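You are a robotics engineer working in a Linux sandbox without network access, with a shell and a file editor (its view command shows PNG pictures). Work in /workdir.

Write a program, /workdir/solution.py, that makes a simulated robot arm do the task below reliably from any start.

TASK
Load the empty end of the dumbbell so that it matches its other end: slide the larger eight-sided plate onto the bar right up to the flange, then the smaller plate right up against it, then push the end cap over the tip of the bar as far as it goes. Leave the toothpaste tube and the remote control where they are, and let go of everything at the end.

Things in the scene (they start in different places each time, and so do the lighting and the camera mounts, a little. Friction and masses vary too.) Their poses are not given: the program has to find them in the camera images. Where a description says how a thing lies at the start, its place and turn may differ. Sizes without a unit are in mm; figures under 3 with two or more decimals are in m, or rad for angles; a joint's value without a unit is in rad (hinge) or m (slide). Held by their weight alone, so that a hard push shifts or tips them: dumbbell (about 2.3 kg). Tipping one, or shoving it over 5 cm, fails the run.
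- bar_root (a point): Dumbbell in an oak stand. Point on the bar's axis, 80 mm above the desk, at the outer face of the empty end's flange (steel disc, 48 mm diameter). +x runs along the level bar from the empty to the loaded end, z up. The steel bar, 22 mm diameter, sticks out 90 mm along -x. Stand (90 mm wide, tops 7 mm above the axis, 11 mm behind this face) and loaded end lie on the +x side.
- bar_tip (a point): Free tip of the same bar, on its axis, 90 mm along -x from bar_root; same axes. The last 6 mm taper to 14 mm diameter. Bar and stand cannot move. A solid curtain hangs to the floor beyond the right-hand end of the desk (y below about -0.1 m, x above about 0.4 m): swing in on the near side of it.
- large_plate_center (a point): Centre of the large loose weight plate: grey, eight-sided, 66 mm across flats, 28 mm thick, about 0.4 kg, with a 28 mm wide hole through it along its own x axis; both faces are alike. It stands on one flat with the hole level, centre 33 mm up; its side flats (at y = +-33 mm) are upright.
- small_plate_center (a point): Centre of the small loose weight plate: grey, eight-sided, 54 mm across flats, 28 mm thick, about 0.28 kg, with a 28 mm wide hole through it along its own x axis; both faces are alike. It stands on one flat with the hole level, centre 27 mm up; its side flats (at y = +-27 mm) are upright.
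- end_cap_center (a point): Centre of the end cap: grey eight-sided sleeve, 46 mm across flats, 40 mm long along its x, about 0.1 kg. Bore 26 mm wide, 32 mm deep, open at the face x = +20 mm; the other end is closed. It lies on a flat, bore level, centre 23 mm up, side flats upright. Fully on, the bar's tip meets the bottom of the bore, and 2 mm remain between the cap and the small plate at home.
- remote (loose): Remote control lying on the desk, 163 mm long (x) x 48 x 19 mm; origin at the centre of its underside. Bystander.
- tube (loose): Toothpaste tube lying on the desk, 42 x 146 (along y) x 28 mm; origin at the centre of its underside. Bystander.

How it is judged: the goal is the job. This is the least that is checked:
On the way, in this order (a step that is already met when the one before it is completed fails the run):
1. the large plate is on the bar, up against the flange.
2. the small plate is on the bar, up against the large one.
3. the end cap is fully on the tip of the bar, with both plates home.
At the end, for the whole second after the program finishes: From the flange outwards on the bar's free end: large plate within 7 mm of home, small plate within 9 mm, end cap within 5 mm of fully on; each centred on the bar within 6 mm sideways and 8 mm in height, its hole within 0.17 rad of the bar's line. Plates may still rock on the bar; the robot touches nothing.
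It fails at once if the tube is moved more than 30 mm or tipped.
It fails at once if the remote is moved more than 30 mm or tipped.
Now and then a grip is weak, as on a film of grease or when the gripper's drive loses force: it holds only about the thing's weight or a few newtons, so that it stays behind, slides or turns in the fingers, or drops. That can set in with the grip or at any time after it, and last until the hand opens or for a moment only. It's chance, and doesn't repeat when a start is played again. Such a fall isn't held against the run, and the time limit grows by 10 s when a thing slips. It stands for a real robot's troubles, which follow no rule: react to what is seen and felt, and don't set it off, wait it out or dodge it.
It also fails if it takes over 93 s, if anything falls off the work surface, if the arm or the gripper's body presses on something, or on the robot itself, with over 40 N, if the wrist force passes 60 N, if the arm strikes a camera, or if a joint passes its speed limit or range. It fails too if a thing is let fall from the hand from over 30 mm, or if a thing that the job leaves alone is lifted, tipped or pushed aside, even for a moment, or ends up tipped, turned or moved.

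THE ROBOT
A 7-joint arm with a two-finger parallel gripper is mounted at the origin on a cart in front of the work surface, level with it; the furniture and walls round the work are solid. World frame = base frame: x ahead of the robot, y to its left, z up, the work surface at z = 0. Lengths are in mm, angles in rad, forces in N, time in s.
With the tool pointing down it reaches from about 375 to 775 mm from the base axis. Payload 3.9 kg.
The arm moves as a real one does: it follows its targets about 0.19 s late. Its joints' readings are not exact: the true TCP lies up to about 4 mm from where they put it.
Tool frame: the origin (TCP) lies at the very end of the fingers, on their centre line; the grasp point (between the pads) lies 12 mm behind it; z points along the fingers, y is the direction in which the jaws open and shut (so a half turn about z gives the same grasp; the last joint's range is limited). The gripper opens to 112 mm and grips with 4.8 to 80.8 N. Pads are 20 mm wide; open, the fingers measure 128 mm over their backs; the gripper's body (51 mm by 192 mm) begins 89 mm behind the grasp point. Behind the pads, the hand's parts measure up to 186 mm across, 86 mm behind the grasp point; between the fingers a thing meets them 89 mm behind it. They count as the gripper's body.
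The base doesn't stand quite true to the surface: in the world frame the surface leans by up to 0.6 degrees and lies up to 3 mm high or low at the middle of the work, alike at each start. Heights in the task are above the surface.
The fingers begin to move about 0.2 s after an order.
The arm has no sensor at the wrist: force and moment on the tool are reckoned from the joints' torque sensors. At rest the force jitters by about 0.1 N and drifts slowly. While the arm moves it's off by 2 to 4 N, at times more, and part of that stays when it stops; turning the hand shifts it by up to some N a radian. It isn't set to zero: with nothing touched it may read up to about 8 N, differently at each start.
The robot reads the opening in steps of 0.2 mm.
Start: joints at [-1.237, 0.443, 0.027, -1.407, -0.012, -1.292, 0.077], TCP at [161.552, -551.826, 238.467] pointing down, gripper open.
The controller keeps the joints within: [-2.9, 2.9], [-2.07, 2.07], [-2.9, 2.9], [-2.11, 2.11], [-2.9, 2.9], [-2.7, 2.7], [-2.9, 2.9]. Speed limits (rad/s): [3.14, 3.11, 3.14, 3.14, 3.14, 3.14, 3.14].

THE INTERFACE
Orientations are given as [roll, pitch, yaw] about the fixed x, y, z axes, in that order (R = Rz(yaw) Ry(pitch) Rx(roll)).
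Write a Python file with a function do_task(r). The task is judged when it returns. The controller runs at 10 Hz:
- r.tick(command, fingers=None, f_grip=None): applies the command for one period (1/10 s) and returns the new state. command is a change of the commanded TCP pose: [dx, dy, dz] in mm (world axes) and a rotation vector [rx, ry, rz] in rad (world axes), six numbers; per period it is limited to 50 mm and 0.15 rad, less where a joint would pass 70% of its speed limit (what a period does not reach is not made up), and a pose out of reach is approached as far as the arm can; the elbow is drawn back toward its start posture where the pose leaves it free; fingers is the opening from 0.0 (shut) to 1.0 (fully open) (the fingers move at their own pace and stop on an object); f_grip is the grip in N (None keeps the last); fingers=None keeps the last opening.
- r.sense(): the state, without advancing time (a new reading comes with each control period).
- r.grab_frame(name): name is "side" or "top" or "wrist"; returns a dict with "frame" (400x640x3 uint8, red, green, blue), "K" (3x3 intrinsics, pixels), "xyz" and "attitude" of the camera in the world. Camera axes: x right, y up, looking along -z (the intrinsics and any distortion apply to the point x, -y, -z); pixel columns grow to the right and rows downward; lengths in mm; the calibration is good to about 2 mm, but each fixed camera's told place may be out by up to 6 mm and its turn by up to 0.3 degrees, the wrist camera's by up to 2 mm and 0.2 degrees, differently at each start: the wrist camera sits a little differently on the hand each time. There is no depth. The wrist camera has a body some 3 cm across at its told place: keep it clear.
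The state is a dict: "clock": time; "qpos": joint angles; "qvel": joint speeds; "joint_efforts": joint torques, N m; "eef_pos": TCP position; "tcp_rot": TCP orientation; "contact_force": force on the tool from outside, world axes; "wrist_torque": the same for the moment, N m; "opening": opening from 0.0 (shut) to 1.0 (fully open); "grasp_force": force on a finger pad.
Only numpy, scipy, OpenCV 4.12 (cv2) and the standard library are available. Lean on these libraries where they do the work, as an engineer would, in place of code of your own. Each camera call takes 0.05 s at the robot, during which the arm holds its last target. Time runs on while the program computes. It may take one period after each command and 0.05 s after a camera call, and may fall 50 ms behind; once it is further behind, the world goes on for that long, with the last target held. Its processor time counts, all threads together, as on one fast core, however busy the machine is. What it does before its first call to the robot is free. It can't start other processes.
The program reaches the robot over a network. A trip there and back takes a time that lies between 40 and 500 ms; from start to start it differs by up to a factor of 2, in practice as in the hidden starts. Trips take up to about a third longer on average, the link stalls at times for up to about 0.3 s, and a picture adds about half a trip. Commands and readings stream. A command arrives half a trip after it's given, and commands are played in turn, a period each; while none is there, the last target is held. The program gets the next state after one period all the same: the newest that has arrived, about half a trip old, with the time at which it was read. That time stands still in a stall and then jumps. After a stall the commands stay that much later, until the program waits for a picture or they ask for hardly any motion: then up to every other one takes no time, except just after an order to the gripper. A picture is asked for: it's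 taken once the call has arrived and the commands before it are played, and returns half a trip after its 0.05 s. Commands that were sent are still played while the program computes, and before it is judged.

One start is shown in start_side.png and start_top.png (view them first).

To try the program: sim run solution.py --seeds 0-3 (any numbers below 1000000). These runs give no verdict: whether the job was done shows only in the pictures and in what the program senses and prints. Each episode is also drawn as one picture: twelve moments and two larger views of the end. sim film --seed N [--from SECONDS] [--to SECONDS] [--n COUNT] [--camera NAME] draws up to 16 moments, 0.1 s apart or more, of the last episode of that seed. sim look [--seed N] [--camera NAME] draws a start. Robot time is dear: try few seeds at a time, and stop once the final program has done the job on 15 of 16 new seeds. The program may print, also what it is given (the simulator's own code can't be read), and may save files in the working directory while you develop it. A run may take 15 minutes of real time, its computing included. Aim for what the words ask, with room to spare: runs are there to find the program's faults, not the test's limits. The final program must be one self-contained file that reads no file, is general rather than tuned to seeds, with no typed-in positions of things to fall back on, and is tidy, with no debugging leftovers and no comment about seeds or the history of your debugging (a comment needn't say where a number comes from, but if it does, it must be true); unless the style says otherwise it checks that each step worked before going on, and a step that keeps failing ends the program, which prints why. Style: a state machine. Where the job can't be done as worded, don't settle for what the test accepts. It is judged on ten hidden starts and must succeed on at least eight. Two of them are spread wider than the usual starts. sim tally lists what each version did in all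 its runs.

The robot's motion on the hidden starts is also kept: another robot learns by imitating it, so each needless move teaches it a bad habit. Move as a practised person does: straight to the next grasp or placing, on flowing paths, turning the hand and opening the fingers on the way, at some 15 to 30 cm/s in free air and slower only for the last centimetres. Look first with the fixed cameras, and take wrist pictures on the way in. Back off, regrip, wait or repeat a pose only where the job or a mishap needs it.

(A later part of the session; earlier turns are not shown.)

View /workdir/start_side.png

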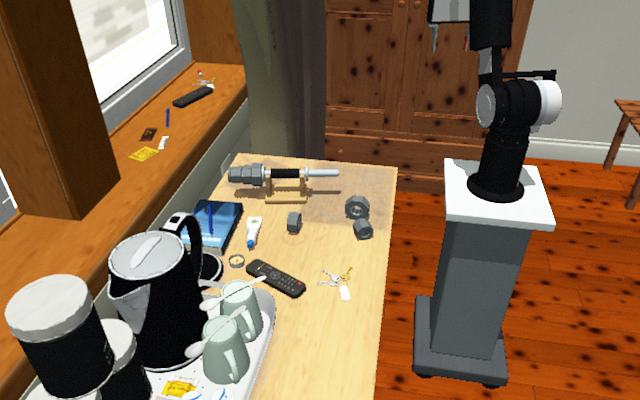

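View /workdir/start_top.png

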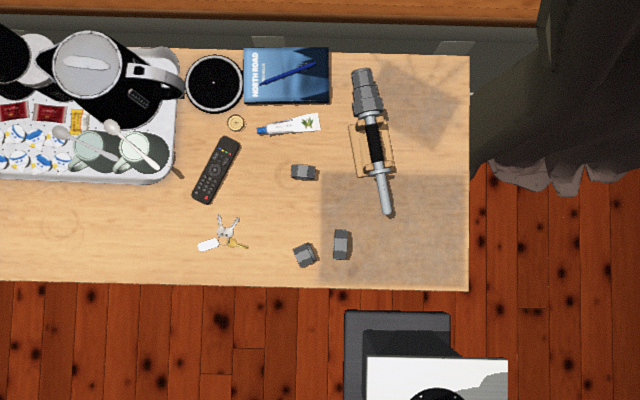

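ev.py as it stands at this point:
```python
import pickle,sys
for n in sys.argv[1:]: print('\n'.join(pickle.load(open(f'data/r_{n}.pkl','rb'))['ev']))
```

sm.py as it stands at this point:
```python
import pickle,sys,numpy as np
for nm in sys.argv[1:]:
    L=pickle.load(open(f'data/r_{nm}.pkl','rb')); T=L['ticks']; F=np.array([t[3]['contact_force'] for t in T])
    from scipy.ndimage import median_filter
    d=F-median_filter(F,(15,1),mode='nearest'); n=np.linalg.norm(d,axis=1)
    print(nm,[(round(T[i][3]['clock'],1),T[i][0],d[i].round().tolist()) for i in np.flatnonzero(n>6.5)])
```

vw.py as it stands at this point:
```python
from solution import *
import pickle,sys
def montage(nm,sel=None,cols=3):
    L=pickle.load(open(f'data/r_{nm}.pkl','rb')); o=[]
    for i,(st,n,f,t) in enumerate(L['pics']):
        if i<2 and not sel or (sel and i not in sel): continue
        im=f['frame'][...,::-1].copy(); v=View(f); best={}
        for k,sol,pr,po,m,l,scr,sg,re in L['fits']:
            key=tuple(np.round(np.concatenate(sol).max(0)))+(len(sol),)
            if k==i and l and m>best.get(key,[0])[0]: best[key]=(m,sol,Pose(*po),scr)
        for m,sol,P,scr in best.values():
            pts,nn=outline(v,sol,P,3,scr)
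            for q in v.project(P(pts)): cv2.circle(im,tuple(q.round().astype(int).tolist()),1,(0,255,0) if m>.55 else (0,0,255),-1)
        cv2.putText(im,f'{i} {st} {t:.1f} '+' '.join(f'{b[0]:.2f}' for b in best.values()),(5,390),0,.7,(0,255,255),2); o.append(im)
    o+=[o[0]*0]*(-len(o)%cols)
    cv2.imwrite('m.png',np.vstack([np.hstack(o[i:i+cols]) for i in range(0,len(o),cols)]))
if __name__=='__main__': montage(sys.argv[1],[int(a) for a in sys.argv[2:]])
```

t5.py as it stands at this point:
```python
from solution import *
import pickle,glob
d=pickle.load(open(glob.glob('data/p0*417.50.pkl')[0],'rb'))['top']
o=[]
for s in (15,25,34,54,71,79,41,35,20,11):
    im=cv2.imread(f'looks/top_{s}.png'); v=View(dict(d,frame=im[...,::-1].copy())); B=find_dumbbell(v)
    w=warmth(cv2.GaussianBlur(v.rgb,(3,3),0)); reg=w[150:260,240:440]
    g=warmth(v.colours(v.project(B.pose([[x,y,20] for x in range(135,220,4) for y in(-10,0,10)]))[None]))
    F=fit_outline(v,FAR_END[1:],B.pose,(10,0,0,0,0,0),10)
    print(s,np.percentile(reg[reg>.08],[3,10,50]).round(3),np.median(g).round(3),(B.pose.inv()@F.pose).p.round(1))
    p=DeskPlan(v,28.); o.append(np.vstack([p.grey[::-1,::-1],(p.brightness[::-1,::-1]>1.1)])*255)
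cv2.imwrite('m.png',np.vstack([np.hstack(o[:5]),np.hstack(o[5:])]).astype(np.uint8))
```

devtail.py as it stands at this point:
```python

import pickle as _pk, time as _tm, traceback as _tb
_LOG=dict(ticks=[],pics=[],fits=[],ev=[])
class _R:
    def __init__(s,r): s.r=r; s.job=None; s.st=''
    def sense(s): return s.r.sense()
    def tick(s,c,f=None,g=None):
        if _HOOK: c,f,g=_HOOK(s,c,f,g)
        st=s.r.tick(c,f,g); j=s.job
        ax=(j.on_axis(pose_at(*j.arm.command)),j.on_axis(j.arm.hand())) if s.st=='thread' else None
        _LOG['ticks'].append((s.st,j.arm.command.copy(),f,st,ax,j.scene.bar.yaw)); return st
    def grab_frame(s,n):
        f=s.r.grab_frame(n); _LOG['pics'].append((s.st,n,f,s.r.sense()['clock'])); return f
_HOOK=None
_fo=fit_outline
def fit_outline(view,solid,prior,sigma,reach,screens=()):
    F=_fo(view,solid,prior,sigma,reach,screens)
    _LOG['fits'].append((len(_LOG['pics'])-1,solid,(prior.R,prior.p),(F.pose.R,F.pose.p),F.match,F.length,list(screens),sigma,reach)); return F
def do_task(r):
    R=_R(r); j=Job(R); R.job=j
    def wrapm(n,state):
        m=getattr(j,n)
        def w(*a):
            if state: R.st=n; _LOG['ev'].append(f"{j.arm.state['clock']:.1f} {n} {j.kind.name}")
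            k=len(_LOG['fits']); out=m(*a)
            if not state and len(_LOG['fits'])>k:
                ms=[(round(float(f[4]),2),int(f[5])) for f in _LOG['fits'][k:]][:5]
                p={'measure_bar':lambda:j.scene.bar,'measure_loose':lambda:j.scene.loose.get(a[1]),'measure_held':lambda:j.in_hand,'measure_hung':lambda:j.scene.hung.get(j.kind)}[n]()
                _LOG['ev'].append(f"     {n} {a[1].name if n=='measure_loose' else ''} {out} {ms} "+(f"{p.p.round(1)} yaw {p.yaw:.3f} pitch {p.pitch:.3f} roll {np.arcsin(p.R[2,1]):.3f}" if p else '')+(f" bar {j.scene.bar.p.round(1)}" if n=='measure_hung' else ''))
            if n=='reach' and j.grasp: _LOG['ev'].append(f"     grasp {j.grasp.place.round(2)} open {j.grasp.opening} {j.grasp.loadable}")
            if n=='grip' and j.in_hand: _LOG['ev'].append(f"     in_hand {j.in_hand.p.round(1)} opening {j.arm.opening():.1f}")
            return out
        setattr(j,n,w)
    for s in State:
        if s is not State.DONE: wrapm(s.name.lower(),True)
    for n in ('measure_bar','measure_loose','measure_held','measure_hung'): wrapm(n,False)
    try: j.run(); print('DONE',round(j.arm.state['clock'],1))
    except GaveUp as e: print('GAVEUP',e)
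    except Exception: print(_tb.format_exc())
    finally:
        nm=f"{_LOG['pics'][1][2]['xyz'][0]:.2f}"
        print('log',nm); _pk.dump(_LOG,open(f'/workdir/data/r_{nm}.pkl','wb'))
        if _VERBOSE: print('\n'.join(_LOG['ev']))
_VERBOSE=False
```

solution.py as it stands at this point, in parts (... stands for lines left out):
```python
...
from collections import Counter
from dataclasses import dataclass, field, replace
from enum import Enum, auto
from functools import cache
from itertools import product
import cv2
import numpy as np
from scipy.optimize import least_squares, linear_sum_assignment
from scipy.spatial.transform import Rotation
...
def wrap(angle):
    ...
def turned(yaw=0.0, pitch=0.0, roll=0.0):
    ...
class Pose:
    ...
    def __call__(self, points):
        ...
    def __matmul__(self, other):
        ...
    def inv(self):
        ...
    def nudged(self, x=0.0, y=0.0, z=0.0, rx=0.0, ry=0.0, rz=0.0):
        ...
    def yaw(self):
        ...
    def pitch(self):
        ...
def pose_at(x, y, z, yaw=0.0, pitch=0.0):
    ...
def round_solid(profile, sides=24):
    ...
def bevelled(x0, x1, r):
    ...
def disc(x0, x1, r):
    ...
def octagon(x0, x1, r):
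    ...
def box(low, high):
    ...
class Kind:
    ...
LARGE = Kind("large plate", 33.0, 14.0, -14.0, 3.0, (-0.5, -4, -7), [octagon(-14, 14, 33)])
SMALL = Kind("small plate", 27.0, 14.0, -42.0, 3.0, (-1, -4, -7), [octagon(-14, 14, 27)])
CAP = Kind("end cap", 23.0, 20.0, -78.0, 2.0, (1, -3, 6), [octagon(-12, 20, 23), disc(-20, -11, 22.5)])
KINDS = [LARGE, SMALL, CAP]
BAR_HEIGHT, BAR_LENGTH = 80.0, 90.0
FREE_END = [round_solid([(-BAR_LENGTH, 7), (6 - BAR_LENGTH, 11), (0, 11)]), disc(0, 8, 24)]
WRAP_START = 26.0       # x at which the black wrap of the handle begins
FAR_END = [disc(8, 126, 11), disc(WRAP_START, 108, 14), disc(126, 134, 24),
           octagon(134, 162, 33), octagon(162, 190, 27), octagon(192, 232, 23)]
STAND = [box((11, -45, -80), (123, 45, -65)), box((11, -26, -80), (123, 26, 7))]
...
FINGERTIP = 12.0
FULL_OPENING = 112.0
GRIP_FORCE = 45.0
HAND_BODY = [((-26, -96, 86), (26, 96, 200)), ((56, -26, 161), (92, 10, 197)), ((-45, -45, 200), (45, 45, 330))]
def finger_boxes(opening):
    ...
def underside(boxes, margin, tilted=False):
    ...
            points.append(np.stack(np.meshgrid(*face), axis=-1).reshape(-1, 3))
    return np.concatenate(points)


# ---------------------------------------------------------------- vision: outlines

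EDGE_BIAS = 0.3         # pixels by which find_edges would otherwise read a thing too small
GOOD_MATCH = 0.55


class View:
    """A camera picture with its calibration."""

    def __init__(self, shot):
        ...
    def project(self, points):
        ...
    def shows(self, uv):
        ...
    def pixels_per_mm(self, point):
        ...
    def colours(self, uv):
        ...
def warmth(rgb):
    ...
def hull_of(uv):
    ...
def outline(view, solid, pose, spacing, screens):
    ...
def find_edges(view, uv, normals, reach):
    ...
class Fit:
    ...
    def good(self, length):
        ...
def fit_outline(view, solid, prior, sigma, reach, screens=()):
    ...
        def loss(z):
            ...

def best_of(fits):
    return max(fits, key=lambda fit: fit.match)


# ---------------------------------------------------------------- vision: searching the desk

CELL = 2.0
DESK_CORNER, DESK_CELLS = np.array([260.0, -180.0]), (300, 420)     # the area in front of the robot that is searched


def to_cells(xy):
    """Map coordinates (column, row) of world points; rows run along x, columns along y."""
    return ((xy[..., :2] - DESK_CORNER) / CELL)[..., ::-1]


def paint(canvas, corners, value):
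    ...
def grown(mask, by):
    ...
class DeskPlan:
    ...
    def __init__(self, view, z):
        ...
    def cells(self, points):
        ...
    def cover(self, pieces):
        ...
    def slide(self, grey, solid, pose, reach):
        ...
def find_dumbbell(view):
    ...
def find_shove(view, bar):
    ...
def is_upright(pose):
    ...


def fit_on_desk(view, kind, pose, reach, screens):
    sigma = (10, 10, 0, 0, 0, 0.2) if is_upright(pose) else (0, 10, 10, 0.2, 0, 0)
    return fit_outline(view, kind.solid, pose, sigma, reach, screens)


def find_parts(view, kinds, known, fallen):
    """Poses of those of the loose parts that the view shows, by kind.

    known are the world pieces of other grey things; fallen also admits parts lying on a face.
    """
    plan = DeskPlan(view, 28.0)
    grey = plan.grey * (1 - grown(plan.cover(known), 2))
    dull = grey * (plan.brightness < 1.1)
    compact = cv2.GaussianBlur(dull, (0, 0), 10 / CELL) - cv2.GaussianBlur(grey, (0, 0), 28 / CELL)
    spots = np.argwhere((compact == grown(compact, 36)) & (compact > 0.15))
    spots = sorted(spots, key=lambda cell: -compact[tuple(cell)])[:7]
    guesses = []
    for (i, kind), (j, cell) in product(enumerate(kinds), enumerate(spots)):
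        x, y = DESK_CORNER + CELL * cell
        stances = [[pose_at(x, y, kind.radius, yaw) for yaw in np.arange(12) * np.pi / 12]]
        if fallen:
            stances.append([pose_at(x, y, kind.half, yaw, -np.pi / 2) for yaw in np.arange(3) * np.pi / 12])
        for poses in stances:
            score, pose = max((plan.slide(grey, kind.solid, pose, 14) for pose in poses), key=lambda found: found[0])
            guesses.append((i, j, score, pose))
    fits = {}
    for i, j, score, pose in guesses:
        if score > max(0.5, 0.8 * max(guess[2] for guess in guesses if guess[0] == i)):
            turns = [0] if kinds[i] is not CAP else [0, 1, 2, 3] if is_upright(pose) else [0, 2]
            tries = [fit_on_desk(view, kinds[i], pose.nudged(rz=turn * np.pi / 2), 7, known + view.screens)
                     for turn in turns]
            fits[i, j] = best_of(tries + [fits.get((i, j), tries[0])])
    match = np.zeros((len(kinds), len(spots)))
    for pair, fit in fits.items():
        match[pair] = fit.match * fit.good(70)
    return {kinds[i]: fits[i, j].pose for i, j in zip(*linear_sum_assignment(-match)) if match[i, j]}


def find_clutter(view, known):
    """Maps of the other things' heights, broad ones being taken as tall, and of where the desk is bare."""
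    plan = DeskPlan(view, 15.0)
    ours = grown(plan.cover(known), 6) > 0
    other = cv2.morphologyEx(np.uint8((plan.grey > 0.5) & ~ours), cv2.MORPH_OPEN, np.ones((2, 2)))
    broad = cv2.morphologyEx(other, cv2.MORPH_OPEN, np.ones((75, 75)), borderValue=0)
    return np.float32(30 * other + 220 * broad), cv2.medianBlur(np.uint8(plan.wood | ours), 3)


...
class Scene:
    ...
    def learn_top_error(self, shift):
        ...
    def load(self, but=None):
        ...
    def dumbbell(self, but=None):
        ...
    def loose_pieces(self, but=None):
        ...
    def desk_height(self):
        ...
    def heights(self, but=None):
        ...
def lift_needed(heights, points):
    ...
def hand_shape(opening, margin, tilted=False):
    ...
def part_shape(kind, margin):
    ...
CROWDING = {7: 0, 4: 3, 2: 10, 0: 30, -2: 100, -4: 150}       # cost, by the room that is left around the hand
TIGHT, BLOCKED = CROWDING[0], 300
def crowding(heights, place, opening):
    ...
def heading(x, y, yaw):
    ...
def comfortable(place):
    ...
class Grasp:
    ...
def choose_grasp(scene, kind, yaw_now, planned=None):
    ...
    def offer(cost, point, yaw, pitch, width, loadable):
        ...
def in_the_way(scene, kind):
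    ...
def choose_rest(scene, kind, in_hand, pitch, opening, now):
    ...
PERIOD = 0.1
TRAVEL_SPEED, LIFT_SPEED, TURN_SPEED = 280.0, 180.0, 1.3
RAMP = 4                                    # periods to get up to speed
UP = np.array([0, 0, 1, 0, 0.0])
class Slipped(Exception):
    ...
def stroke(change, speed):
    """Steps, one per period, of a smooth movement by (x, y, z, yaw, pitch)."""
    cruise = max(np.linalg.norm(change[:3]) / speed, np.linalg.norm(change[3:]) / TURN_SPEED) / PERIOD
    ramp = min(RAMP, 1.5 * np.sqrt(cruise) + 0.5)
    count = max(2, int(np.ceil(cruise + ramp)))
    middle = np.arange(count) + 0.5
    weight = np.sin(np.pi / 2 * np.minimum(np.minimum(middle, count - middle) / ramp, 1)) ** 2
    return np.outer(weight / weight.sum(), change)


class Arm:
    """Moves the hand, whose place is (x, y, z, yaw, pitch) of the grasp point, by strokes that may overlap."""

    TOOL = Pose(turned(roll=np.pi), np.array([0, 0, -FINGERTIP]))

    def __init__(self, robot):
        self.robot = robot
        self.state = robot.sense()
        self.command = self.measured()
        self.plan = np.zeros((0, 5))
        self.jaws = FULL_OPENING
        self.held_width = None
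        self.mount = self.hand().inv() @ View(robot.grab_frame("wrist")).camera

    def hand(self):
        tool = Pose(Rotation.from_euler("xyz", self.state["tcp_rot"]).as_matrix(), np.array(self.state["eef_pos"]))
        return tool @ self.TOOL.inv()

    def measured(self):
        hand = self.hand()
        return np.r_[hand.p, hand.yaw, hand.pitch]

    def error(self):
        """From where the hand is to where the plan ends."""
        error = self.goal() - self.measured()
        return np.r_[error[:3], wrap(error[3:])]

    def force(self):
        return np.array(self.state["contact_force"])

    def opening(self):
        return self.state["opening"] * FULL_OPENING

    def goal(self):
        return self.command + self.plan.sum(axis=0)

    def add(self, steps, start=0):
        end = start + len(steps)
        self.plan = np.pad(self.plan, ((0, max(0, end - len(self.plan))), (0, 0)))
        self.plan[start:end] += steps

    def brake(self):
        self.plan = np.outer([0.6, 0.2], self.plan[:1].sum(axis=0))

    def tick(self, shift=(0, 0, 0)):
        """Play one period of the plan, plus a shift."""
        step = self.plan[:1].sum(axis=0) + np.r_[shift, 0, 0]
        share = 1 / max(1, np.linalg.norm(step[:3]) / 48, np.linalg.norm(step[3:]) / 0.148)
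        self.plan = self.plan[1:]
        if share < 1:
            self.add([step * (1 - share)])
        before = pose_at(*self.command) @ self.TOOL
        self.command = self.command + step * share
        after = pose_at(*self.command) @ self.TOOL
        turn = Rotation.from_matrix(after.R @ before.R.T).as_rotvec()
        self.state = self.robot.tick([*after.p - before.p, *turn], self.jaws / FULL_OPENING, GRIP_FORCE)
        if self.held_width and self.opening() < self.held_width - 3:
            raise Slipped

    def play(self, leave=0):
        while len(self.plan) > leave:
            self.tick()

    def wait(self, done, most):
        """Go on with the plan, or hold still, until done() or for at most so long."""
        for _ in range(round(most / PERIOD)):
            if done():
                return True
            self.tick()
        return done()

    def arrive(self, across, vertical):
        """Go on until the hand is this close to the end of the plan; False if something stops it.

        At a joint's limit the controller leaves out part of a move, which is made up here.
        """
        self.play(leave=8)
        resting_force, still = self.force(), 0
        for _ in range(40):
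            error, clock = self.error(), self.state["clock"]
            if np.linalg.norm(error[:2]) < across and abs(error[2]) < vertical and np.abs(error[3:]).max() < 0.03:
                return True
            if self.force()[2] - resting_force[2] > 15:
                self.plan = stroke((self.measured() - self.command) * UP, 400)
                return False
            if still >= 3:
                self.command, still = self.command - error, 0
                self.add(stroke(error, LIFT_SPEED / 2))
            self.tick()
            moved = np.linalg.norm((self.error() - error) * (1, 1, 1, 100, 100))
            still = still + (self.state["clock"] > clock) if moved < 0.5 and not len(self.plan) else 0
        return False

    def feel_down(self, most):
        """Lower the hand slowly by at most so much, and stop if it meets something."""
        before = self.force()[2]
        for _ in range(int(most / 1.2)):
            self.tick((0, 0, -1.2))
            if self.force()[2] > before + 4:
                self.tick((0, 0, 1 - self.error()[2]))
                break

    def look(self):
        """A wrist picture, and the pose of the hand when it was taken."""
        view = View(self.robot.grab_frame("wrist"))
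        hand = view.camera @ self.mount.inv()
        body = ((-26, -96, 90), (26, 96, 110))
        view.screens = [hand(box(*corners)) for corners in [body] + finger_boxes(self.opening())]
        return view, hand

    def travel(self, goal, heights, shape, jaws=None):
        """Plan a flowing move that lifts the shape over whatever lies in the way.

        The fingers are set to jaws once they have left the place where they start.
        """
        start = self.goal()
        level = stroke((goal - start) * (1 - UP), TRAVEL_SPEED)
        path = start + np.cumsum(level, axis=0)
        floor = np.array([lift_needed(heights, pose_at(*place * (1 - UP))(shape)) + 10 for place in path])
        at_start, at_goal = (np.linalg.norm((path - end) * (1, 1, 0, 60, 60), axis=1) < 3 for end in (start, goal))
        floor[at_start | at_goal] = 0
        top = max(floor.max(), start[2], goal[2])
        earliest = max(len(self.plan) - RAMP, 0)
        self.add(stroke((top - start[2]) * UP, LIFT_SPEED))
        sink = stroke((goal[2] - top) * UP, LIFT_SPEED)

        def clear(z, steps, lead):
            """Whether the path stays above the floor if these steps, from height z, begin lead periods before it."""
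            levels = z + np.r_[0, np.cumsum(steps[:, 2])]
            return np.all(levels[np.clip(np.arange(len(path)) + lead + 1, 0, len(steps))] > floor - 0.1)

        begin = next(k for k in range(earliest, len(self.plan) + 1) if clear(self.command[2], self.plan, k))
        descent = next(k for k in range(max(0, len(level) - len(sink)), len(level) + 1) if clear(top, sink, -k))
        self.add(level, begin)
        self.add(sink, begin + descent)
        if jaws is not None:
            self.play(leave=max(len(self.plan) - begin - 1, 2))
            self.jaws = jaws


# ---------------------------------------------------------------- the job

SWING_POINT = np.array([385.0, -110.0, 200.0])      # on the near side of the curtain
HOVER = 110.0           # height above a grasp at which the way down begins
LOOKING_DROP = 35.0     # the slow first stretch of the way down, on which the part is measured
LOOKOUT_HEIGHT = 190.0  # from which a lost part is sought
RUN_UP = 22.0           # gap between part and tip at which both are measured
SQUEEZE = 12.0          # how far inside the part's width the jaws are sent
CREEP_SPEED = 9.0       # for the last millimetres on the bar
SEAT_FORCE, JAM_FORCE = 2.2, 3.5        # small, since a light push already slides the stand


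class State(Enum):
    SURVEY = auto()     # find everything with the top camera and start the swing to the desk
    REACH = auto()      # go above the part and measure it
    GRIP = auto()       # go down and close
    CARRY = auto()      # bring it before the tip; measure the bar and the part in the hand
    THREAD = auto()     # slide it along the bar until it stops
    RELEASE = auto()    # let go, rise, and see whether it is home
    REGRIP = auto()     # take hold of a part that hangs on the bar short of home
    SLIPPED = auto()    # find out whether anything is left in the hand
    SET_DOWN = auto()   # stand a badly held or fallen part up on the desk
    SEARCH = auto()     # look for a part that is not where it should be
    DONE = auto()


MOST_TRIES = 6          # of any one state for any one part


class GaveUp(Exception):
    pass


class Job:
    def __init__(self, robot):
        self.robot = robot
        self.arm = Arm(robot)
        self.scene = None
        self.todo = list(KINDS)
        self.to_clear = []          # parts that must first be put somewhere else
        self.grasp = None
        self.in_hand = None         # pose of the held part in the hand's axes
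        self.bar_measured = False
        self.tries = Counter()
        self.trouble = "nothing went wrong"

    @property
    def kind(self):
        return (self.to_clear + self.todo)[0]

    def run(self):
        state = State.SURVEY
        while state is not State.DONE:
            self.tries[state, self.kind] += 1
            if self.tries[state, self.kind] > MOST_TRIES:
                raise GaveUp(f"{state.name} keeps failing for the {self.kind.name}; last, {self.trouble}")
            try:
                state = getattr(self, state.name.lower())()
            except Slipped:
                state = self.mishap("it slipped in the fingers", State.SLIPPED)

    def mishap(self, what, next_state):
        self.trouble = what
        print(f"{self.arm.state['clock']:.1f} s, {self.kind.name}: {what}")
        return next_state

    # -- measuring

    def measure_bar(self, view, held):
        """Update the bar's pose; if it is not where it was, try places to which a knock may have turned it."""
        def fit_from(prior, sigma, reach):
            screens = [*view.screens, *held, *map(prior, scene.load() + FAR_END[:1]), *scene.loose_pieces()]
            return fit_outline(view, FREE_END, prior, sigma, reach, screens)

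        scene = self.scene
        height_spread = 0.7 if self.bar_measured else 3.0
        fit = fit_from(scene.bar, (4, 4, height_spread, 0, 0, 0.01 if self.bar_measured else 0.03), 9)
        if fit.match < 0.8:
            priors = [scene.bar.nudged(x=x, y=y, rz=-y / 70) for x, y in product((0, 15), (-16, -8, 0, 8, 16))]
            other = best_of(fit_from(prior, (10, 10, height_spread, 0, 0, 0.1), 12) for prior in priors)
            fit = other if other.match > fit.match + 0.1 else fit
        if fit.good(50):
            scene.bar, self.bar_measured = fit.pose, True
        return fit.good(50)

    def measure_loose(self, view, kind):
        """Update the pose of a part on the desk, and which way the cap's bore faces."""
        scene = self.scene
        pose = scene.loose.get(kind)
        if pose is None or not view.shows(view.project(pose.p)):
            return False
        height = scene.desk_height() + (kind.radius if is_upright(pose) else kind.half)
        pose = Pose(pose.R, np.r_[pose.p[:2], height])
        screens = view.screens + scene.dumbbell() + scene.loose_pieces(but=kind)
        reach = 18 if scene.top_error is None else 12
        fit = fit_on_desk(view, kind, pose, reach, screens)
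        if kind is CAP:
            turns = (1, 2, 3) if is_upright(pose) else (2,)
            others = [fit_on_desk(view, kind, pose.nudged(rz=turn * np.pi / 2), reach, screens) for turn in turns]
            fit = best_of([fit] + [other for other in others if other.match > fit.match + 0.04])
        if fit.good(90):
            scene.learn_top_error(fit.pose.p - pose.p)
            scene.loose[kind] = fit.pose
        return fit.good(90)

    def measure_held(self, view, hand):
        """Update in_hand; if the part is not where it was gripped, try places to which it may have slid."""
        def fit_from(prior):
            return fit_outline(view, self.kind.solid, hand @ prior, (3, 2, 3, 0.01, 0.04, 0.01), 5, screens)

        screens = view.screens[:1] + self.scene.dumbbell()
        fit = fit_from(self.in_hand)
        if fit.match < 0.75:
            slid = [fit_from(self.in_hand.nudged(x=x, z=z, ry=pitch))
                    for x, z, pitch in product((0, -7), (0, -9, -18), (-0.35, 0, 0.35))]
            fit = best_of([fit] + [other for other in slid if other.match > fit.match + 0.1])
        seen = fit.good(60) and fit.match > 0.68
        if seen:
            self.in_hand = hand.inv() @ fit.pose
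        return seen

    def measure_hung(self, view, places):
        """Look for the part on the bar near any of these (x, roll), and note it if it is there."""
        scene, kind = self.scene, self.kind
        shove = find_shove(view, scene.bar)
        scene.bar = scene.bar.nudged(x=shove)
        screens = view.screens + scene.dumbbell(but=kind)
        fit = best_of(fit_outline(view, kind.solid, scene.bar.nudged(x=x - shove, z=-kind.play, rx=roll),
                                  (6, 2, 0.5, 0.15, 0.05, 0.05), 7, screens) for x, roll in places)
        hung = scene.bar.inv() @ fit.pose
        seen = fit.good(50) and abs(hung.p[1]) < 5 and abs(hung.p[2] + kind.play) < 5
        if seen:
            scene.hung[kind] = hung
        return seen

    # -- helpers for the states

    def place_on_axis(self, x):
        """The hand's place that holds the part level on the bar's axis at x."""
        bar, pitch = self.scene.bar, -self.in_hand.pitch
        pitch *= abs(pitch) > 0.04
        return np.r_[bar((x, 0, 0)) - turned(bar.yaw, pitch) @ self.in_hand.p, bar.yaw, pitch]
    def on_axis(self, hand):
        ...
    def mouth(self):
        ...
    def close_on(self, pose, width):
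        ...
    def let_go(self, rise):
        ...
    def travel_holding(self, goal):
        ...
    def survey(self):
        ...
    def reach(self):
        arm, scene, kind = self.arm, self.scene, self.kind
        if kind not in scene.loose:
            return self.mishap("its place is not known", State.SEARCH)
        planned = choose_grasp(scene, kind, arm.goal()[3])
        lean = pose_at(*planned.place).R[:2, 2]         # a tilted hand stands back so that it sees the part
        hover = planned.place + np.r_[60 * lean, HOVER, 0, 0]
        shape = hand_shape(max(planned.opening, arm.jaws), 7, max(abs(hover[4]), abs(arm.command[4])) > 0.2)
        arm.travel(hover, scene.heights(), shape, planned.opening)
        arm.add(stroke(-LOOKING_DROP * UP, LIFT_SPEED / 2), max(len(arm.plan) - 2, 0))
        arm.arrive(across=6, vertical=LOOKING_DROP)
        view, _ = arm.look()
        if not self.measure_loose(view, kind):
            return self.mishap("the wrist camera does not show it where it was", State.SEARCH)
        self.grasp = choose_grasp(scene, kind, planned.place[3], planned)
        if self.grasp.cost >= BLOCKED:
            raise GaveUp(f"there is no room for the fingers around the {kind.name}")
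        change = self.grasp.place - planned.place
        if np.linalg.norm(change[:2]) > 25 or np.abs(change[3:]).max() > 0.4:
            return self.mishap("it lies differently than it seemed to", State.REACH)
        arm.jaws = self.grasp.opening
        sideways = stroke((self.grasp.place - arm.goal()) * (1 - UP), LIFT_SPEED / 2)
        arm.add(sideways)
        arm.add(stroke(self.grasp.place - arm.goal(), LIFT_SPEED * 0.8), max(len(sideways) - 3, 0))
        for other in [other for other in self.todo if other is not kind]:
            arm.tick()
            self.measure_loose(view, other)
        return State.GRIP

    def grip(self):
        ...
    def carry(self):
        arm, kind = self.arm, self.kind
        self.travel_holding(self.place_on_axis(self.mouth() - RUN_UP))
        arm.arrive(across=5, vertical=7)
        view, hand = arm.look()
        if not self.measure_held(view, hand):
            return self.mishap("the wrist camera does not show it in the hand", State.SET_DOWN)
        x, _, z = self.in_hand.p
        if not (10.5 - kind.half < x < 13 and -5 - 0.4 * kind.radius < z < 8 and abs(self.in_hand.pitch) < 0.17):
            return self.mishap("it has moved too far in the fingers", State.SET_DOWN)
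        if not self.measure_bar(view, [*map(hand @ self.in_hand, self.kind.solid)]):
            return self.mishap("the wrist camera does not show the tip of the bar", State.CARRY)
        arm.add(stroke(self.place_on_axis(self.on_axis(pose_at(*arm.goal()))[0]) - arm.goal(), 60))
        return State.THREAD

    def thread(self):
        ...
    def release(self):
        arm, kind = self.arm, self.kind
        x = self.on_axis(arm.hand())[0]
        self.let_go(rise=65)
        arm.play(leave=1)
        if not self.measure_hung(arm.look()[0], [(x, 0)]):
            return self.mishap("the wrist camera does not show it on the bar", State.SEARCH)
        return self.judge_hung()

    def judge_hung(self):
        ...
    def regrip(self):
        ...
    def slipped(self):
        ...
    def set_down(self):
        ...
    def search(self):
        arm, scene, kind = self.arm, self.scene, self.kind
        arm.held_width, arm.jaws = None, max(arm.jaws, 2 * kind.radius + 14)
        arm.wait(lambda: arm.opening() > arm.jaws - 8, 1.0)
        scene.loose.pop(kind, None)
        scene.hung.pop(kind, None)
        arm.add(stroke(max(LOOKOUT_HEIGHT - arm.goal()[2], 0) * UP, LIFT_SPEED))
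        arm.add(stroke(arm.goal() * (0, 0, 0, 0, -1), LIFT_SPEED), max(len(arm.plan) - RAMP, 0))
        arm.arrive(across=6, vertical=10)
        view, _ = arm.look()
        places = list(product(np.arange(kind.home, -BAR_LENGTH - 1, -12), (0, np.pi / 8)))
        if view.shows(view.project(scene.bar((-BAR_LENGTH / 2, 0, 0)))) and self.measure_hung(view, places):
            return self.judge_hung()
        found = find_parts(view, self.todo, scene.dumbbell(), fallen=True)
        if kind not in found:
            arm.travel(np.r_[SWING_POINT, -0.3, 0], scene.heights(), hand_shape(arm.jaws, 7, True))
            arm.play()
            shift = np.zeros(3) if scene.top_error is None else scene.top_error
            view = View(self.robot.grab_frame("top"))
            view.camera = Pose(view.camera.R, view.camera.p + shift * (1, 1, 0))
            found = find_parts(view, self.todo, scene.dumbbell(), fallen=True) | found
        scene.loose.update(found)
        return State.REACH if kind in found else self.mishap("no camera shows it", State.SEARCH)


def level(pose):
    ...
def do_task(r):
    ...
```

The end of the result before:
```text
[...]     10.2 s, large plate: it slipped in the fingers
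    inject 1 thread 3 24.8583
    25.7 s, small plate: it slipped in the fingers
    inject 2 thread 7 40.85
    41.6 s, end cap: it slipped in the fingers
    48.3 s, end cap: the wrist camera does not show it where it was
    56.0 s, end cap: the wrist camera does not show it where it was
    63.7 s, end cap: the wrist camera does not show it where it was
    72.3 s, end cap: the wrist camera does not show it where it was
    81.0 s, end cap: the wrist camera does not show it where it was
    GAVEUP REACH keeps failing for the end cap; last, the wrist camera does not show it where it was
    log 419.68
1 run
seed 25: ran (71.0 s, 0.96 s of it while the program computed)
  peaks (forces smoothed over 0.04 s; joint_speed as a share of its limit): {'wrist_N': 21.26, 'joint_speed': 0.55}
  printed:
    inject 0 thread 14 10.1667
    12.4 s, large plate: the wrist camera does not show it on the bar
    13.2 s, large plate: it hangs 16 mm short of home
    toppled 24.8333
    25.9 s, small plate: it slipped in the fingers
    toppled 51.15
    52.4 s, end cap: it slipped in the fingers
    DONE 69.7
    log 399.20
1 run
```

```bash
cd /workdir; python3 ev.py 419.68 | head -62;  python3 ev.py 399.20 | head -24; python3 sm.py 399.20; python3 vw.py 419.68 4 5 9 10 14 15 16 17 18
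```

View /workdir/m.png

```text
0.0 survey large plate
2.3 reach large plate
     measure_loose large plate True [(0.9, 204)] [485.5 364.3  33. ] yaw 0.746 pitch -0.000 roll 0.000
     measure_loose end cap True [(0.94, 199), (0.5, 199), (0.68, 204), (0.48, 202)] [569.4 253.4  23. ] yaw 1.327 pitch -0.000 roll 0.000
     grasp [485.12 363.95  32.     0.75   0.  ] open 84.0 True
5.6 grip large plate
     in_hand [ 2.7 -0.  -0.1] opening 65.8
6.9 carry large plate
     measure_held  True [(0.89, 153)] [ 3.3 -0.7  0.7] yaw 0.003 pitch -0.022 roll -0.000
     measure_bar  True [(0.99, 165)] [550.5  92.6  78.7] yaw 0.277 pitch -0.000 roll 0.000
9.1 thread large plate
10.2 slipped large plate
10.4 search large plate
     measure_hung  False [(0.0, 123), (0.0, 126), (0.0, 148), (0.0, 154), (0.0, 150)]  bar [550.2  92.6  78.7]
12.1 reach large plate
     measure_loose large plate True [(0.94, 178)] [438.5  59.5  31.7] yaw 0.282 pitch -0.000 roll 0.000
     grasp [4.3803e+02 5.9320e+01 3.0650e+01 2.8000e-01 0.0000e+00] open 84.0 True
13.8 grip large plate
     in_hand [ 0.5  0.  -0.4] opening 65.8
15.1 carry large plate
     measure_held  True [(0.9, 145)] [ 0.3 -0.7 -1.5] yaw 0.001 pitch -0.014 roll 0.002
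     measure_bar  True [(0.99, 173)] [550.5  92.6  78.8] yaw 0.277 pitch -0.000 roll 0.000
15.8 thread large plate
18.6 release large plate
     measure_hung  True [(0.95, 133)] [-14.5  -1.3  -3.1] yaw -0.005 pitch -0.015 roll -0.072 bar [552.   93.   78.8]
19.5 reach small plate
     measure_loose small plate True [(0.97, 174)] [370.7 284.   25.8] yaw 0.760 pitch -0.000 roll 0.000
     measure_loose end cap True [(0.98, 112), (0.77, 103), (0.83, 108), (0.69, 98)] [569.6 254.9  21.8] yaw 1.320 pitch -0.000 roll 0.000
     grasp [369.98 283.29  24.75   0.76   0.  ] open 72.0 True
21.5 grip small plate
     in_hand [ 2.2  0.  -0.4] opening 53.8
22.9 carry small plate
     measure_held  True [(0.91, 140)] [ 1.9 -0.6 -0.6] yaw 0.003 pitch -0.019 roll 0.002
     measure_bar  True [(0.99, 147)] [552.1  93.   78.8] yaw 0.279 pitch -0.000 roll 0.000
24.5 thread small plate
25.7 slipped small plate
25.9 search small plate
     measure_hung  False [(0.0, 86), (0.0, 84), (0.0, 122), (0.0, 124), (0.0, 124)]  bar [551.6  92.9  78.8]
27.6 reach small plate
     measure_loose small plate True [(0.97, 144)] [444.2  58.5  25.8] yaw 0.287 pitch -0.000 roll 0.000
     grasp [4.4327e+02 5.8220e+01 2.4810e+01 2.9000e-01 0.0000e+00] open 72.0 True
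29.1 grip small plate
     in_hand [ 1.1  0.  -0.4] opening 53.8
30.5 carry small plate
     measure_held  True [(0.93, 137)] [ 0.6 -0.7 -1.7] yaw 0.002 pitch -0.023 roll 0.005
     measure_bar  True [(0.99, 146)] [552.1  93.   78.8] yaw 0.278 pitch -0.000 roll 0.000
31.2 thread small plate
33.6 release small plate
     measure_hung  True [(0.97, 81)] [-42.6  -1.4  -3.3] yaw 0.003 pitch -0.000 roll -0.085 bar [552.4  93.   78.8]
34.5 reach end cap
     measure_loose end cap True [(0.96, 170), (0.52, 172), (0.78, 170), (0.46, 172)] [568.1 252.8  21.8] yaw 1.323 pitch -0.000 roll 0.000
     grasp [568.33 253.79  20.84   1.32   0.  ] open 64.0 True
36.2 grip end cap
     in_hand [ 0.1 -0.  -0.2] opening 45.7
37.9 carry end cap
     measure_held  True [(0.95, 130)] [ 0.1 -0.7 -5.6] yaw 0.000 pitch -0.003 roll 0.003
     measure_bar  True [(0.99, 91)] [552.5  93.   79. ] yaw 0.280 pitch -0.000 roll 0.000
40.1 thread end cap
41.6 slipped end cap
41.9 search end cap
     measure_hung  False [(0.15, 116), (0.33, 104), (0.15, 144), (0.12, 150)]  bar [552.5  93.   79. ]
44.8 reach end cap
0.0 survey large plate
2.3 reach large plate
     measure_loose large plate True [(0.94, 202)] [356.7 386.8  33. ] yaw 1.133 pitch -0.000 roll 0.000
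     measure_loose small plate True [(0.93, 210)] [498.1 392.1  27. ] yaw 2.937 pitch -0.000 roll 0.000
     grasp [356.5  386.34  32.     1.13   0.  ] open 84.0 True
5.1 grip large plate
     in_hand [ 2.4 -0.  -0.3] opening 65.8
6.4 carry large plate
     measure_held  True [(0.89, 154)] [3.  0.9 0.1] yaw -0.000 pitch -0.014 roll 0.000
     measure_bar  True [(0.99, 165)] [600.7  -6.5  79.2] yaw 0.163 pitch -0.000 roll 0.000
8.7 thread large plate
11.5 release large plate
     measure_hung  False [(0.29, 133)]  bar [600.7  -6.5  79.2]
12.4 search large plate
     measure_hung  True [(0.34, 128), (0.3, 128), (0.96, 156), (0.54, 156), (0.96, 158)] [-30.2  -0.4  -3. ] yaw 0.033 pitch -0.006 roll -0.060 bar [600.7  -6.5  79.2]
13.2 regrip large plate
     measure_held  True [(0.7, 126), (0.49, 112), (0.7, 126), (0.34, 150), (0.54, 115)] [ 0.2  1.3 -3.2] yaw 0.026 pitch -0.003 roll -0.026
16.7 thread large plate
17.6 release large plate
     measure_hung  True [(0.95, 134)] [-14.9  -0.8  -2.9] yaw 0.013 pitch -0.006 roll -0.112 bar [600.7  -6.5  79.2]
18.5 reach small plate
     measure_loose small plate True [(0.92, 175)] [497.7 391.6  26.2] yaw 2.939 pitch -0.000 roll 0.000
     grasp [ 4.9668e+02  3.9177e+02  2.5150e+01 -2.0000e-01  0.0000e+00] open 72.0 True
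21.0 grip small plate
399.20 [(34.7, 'set_down', [1.0, -1.0, 7.0]), (34.8, 'set_down', [2.0, -1.0, 9.0]), (48.1, 'grip', [-3.0, 1.0, 17.0]), (48.2, 'carry', [-1.0, 0.0, 10.0]), (58.3, 'set_down', [2.0, 0.0, 10.0]), (64.4, 'grip', [-3.0, 1.0, 9.0]), (64.5, 'carry', [-5.0, 1.0, 19.0]), (64.6, 'carry', [-4.0, -0.0, 13.0])]
```

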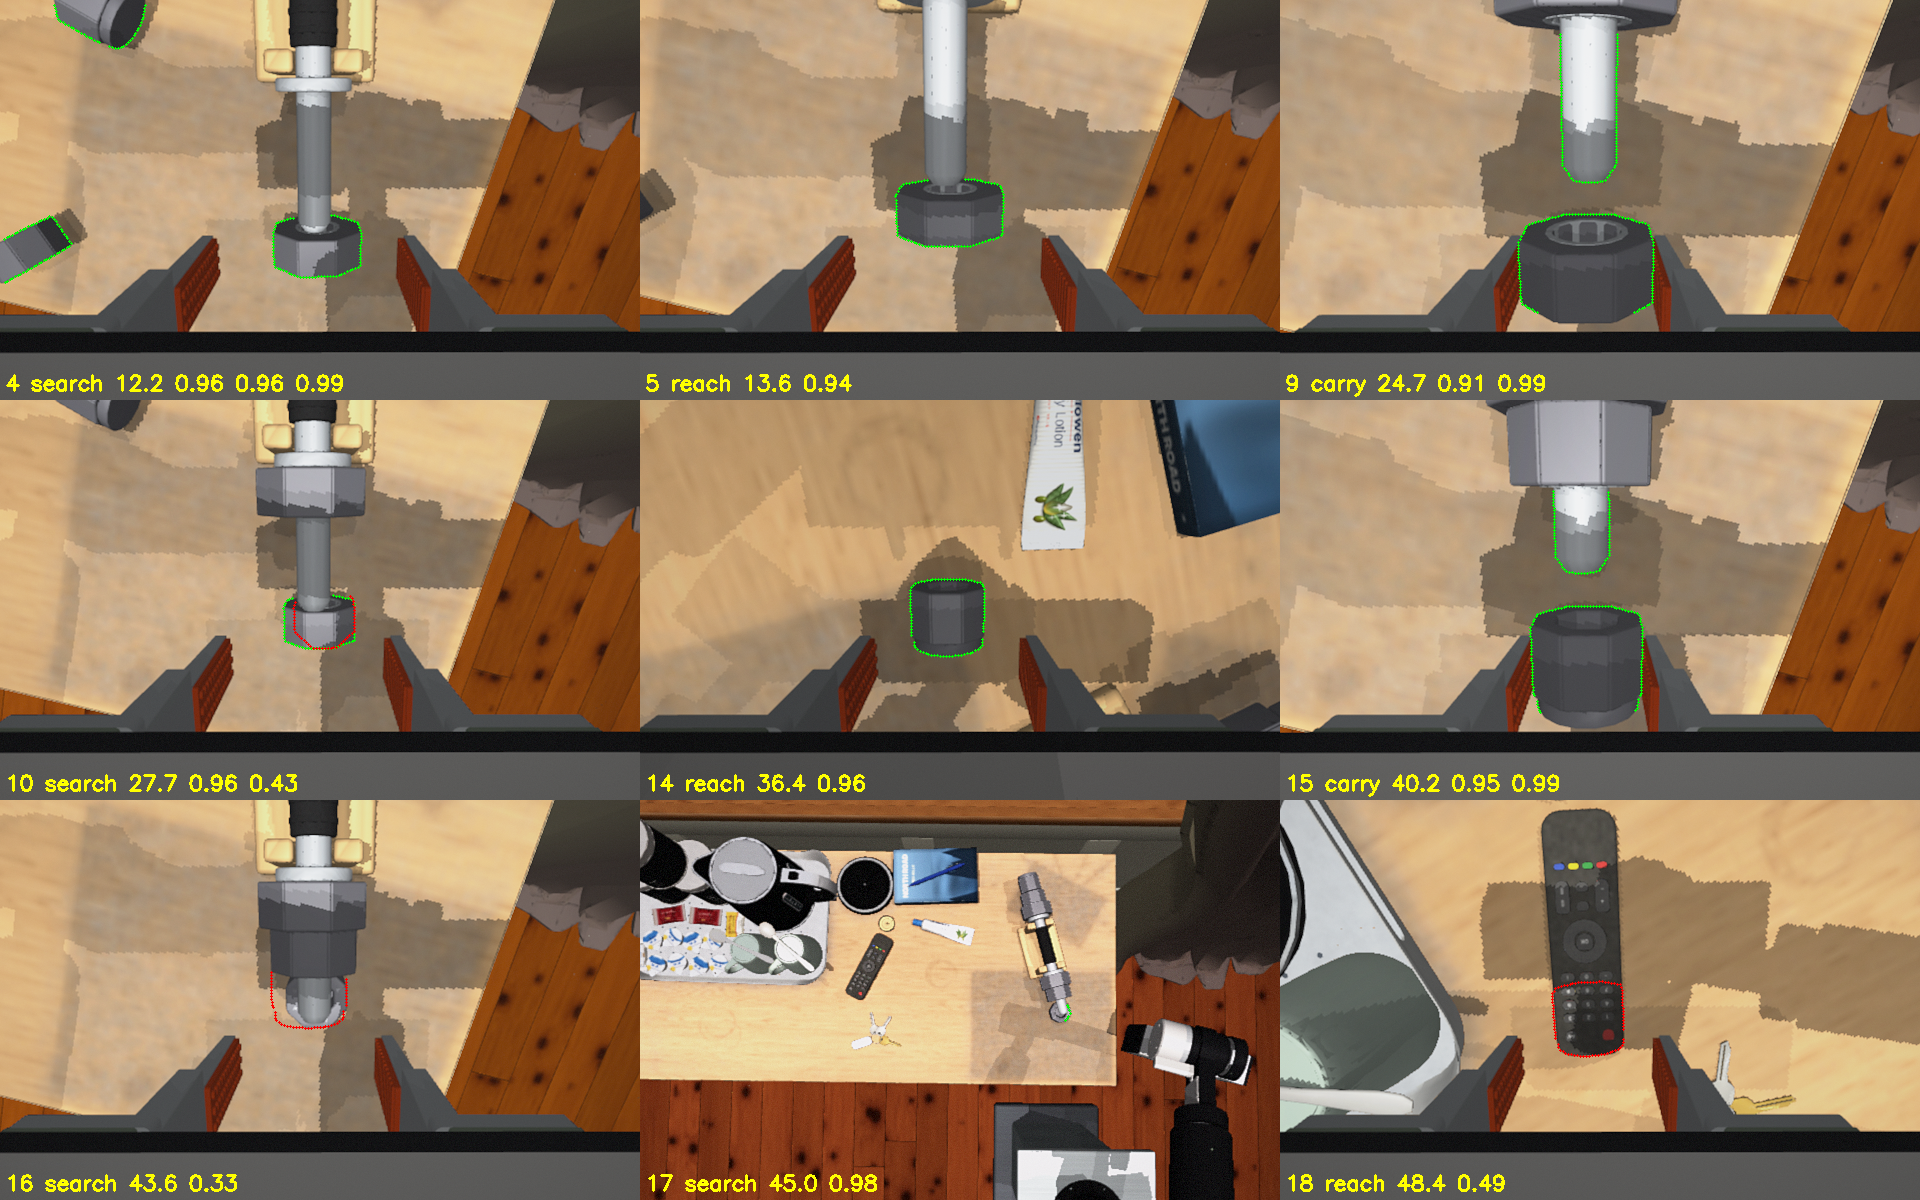

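```bash
cd /workdir; python3 - <<'E'
s=open('solution.py').read()
def rep(a,b):
    global s
    assert s.count(a)==1,(s.count(a),a); s=s.replace(a,b)
def between(a,b,new):
    global s
    i=s.index(a); j=s.index(b,i); s=s[:i]+new+s[j:]
between("    fits = {}\n    for i, j, score, pose in guesses","def find_clutter(",'''    merit, found = np.zeros((len(kinds), len(spots))), {}
    for i, j, score, pose in guesses:
        if score > max(0.5, 0.8 * max(guess[2] for guess in guesses if guess[0] == i)):
            fit = best_of(fit_on_desk(view, kinds[i], start, 7, known + view.screens)
                          for start in lookalikes(kinds[i], pose))
            if fit.length > 70 and fit.match * score > max(merit[i, j], LEAST_MERIT):
                merit[i, j], found[i, j] = fit.match * score, fit.pose
    return {kinds[i]: found[i, j] for i, j in zip(*linear_sum_assignment(-merit)) if merit[i, j]}


def find_under_bar(view, kind, bar, known):
    """Pose of a fallen part of which the bar hides too much for find_parts, or None."""
    fits = []
    for x in np.arange(-BAR_LENGTH - 10, -20, 18):
        x, y, z = bar((x, 0, -BAR_HEIGHT))
        poses = [pose_at(x, y, z + kind.radius, bar.yaw + turn * np.pi / 4) for turn in range(4)]
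        poses += [pose_at(x, y, z + kind.half, turn * np.pi / 8, -np.pi / 2) for turn in range(2)]
        fits += [fit_on_desk(view, kind, pose, 14, known + view.screens) for pose in poses]
    fits = [fit for fit in fits if fit.good(40)]
    return best_of(fits).pose if fits else None


''')
rep("def find_parts(",'''def lookalikes(kind, pose):
    """The pose and, for the cap, the others that look much the same."""
    turns = [0] if kind is not CAP else [0, 1, 2, 3] if is_upright(pose) else [0, 2]
    return [pose.nudged(rz=turn * np.pi / 2) for turn in turns]


def find_parts(''')
between("        fit = fit_on_desk(view, kind, pose, reach, screens)\n","    def measure_held(",'''        fit, *others = (fit_on_desk(view, kind, start, reach, screens) for start in lookalikes(kind, pose))
        fit = best_of([fit] + [other for other in others if other.match > fit.match + 0.04])
        if fit.good(least):
            scene.learn_top_error(fit.pose.p - pose.p)
            scene.loose[kind] = fit.pose
        return fit.good(least)

''')
rep("def measure_loose(self, view, kind):","def measure_loose(self, view, kind, least):")
rep('''and which way the cap's bore faces."""''','''and the way the cap faces, if so much outline shows."""''')
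rep("self.measure_loose(view, kind):","self.measure_loose(view, kind, least=40):")
rep("self.measure_loose(view, other)","self.measure_loose(view, other, least=120)")
rep("GOOD_MATCH = 0.55","GOOD_MATCH = 0.65")
rep('''        seen = fit.good(60) and fit.match > 0.68
        if seen:
            self.in_hand = hand.inv() @ fit.pose
        return seen
''','''        if fit.good(60):
            self.in_hand = hand.inv() @ fit.pose
        return fit.good(60)
''')
rep("CELL = 2.0\n","CELL = 2.0\nLEAST_MERIT = 0.0\n")
between("    def measure_hung(","        hung = scene.bar.inv()",'''    def measure_hung(self, view):
        """Look for the part on the bar, at home and failing that further out, and note it if it is there."""
        def fit_from(x, roll):
            prior = scene.bar.nudged(x=x, z=-kind.play, rx=roll)
            return fit_outline(view, kind.solid, prior, (6, 2, 0.5, 0.15, 0.05, 0.05), 7, screens)

        scene, kind = self.scene, self.kind
        scene.bar = scene.bar.nudged(x=find_shove(view, scene.bar))
        screens = view.screens + scene.dumbbell(but=kind)
        fit = fit_from(kind.home, 0)
        if fit.match < 0.8:
            places = product(np.arange(kind.home, -BAR_LENGTH - 1, -10), (0, np.pi / 8))
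            fit = best_of(fit_from(x, roll) for x, roll in places)
''')
rep('''        arm, kind = self.arm, self.kind
        x = self.on_axis(arm.hand())[0]
        self.let_go(rise=65)
        arm.play(leave=1)
        if not self.measure_hung(arm.look()[0], [(x, 0)]):''','''        self.let_go(rise=65)
        self.arm.play(leave=1)
        if not self.measure_hung(self.arm.look()[0]):''')
between("        places = list(product(np.arange(kind.home","        scene.loose.update(found)",'''        over_bar = view.shows(view.project(scene.bar((-BAR_LENGTH / 2, 0, 0))))
        if over_bar and self.measure_hung(view):
            return self.judge_hung()
        found = find_parts(view, self.todo, scene.dumbbell(), fallen=True)
        if kind not in found and over_bar and (pose := find_under_bar(view, kind, scene.bar, scene.dumbbell())):
            found[kind] = pose
        if kind not in found:
            found = self.look_from_top() | found
        if kind not in found:
            arm.travel(np.r_[scene.bar((-70, 30, 0))[:2], LOOKOUT_HEIGHT, scene.bar.yaw, 0], scene.heights(),
                       hand_shape(arm.jaws, 7))
''')
rep("    # -- helpers for the states\n",'''    def look_from_top(self):
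        """Move the arm out of the top camera's view of the desk and find the remaining parts."""
        arm, scene = self.arm, self.scene
        arm.travel(np.r_[SWING_POINT, -0.3, 0], scene.heights(), hand_shape(arm.jaws, 7))
        arm.play()
        view = View(self.robot.grab_frame("top"))
        if scene.top_error is not None:
            view.camera.p = view.camera.p + scene.top_error
        return find_parts(view, self.todo, scene.dumbbell(), fallen=True)

    # -- helpers for the states
''')
open('solution.py','w').write(s)
E
sed -i 's/def w(\*a):/def w(*a,**kw):/; s/out=m(\*a)/out=m(*a,**kw)/' devtail.py
cat > t10.py <<'E'
import solution
from solution import *
import pickle,glob
d=pickle.load(open(glob.glob('data/p0*417.50.pkl')[0],'rb'))['top']
M=[None]; lsa=solution.linear_sum_assignment
def f(m): M[0]=-m; return lsa(m)
solution.linear_sum_assignment=f
true=[];false=[];bm=[]
for s in range(200):
    v=View(dict(d,frame=cv2.imread(f'looks/top_{s}.png')[...,::-1].copy()))
    B=find_dumbbell(v); sc=Scene(B.pose); P=find_parts(v,KINDS,sc.dumbbell(),False); m=M[0]; bm.append(B.match)
    true+=[(round(m[i,j],2),s,i) for i,j in zip(*lsa(-m))]
    if s%2==0:
        find_parts(v,KINDS,sc.dumbbell()+[p(q) for k,p in P.items() for q in k.solid],True); false.append((round(M[0].max(initial=0),2),s))
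print(np.array(sorted(true)[:14]).T,np.array(sorted(false)[-14:]).T,np.sort(bm)[:5])
solution.LEAST_MERIT=0
for nm,ks in (('419.68',(4,10,16)),('416.28',(3,14,17,19)),('423.79',(3,9,15))):
  L=pickle.load(open(f'data/r_{nm}.pkl','rb'))
  for k in ks:
    v=View(L['pics'][k][2]); fs=[x for x in L['fits'] if x[0]==k]; scr=fs[-1][6]
    find_parts(v,KINDS,list(scr),True); print(nm,k,M[0].round(2).tolist())
L=pickle.load(open('data/r_419.68.pkl','rb')); v=View(L['pics'][16][2]); scr=[x for x in L['fits'] if x[0]==16][0][6]
import time;t=time.time();p=find_under_bar(v,CAP,pose_at(552.5,93,79,.28),list(scr)); print(p,time.time()-t, fit_on_desk(v,CAP,p,3,scr))
E
OMP_NUM_THREADS=1 python3 t10.py
```

```text
[[  0.46   0.5    0.53   0.54   0.54   0.55   0.55   0.56   0.56   0.57
    0.57   0.57   0.58   0.58]
 [177.   125.   100.    34.   121.    92.    93.    19.    82.    82.
  173.   190.    35.   136.  ]
 [  2.     0.     2.     2.     0.     2.     0.     2.     2.     0.
    2.     0.     2.     2.  ]] [[  0.4    0.4    0.4    0.4    0.4    0.4    0.41   0.41   0.41   0.41
    0.42   0.42   0.43   0.46]
 [ 74.    82.    84.   124.   126.   154.    66.    88.   130.   140.
   76.   104.    20.   114.  ]] [0.7739403  0.79274296 0.79668432 0.80811745 0.81318168]
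419.68 4 [[0.0, 0.0, 0.69, 0.0], [0.23, 0.67, 0.23, 0.0], [0.53, 0.25, 0.26, 0.0]]
419.68 10 [[0.18, 0.0, 0.0], [0.71, 0.0, 0.0], [0.22, 0.0, 0.0]]
419.68 16 [[0.0, 0.0], [0.0, 0.0], [0.0, 0.0]]
416.28 3 [[0.17, 0.0, 0.58, 0.0, 0.0, 0.0, 0.0], [0.17, 0.0, 0.0, 0.0, 0.0, 0.0, 0.0], [0.84, 0.0, 0.0, 0.0, 0.0, 0.0, 0.0]]
416.28 14 [[0.15, 0.0, 0.0, 0.0], [0.22, 0.0, 0.0, 0.0], [0.68, 0.0, 0.0, 0.0]]
416.28 17 [[0.0, 0.18, 0.24, 0.0, 0.0, 0.0, 0.0], [0.23, 0.18, 0.0, 0.0, 0.0, 0.0, 0.0], [0.44, 0.0, 0.0, 0.0, 0.0, 0.0, 0.0]]
416.28 19 [[0.1, 0.0, 0.0, 0.0], [0.23, 0.0, 0.0, 0.0], [0.86, 0.0, 0.0, 0.0]]
423.79 3 [[0.0, 0.89, 0.0, 0.0], [0.33, 0.24, 0.0, 0.0], [0.85, 0.0, 0.0, 0.0]]
423.79 9 [[0.06, 0.0, 0.0, 0.0, 0.0], [0.69, 0.0, 0.0, 0.0, 0.0], [0.34, 0.0, 0.0, 0.0, 0.0]]
423.79 15 [[0.22, 0.17, 0.0, 0.09], [0.35, 0.19, 0.0, 0.0], [0.71, 0.28, 0.0, 0.0]]
Pose(R=array([[ 1.66533454e-16, -3.06779777e-01, -9.51780525e-01],
       [ 8.32667268e-17,  9.51780525e-01, -3.06779777e-01],
       [ 1.00000000e+00, -4.11212334e-17,  1.63746167e-16]]), p=array([471.61567875,  68.69042053,  19.        ])) 0.21920371055603027 Fit(pose=Pose(R=array([[ 1.66533454e-16, -3.03716016e-01, -9.52762605e-01],
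       [ 8.32667268e-17,  9.52762605e-01, -3.03716016e-01],
       [ 1.00000000e+00, -4.16478429e-17,  1.63613020e-16]]), p=array([471.61930166,  68.6882745 ,  19.        ])), match=np.float64(0.9438460270407483), length=np.float64(112.00000000000001))
```

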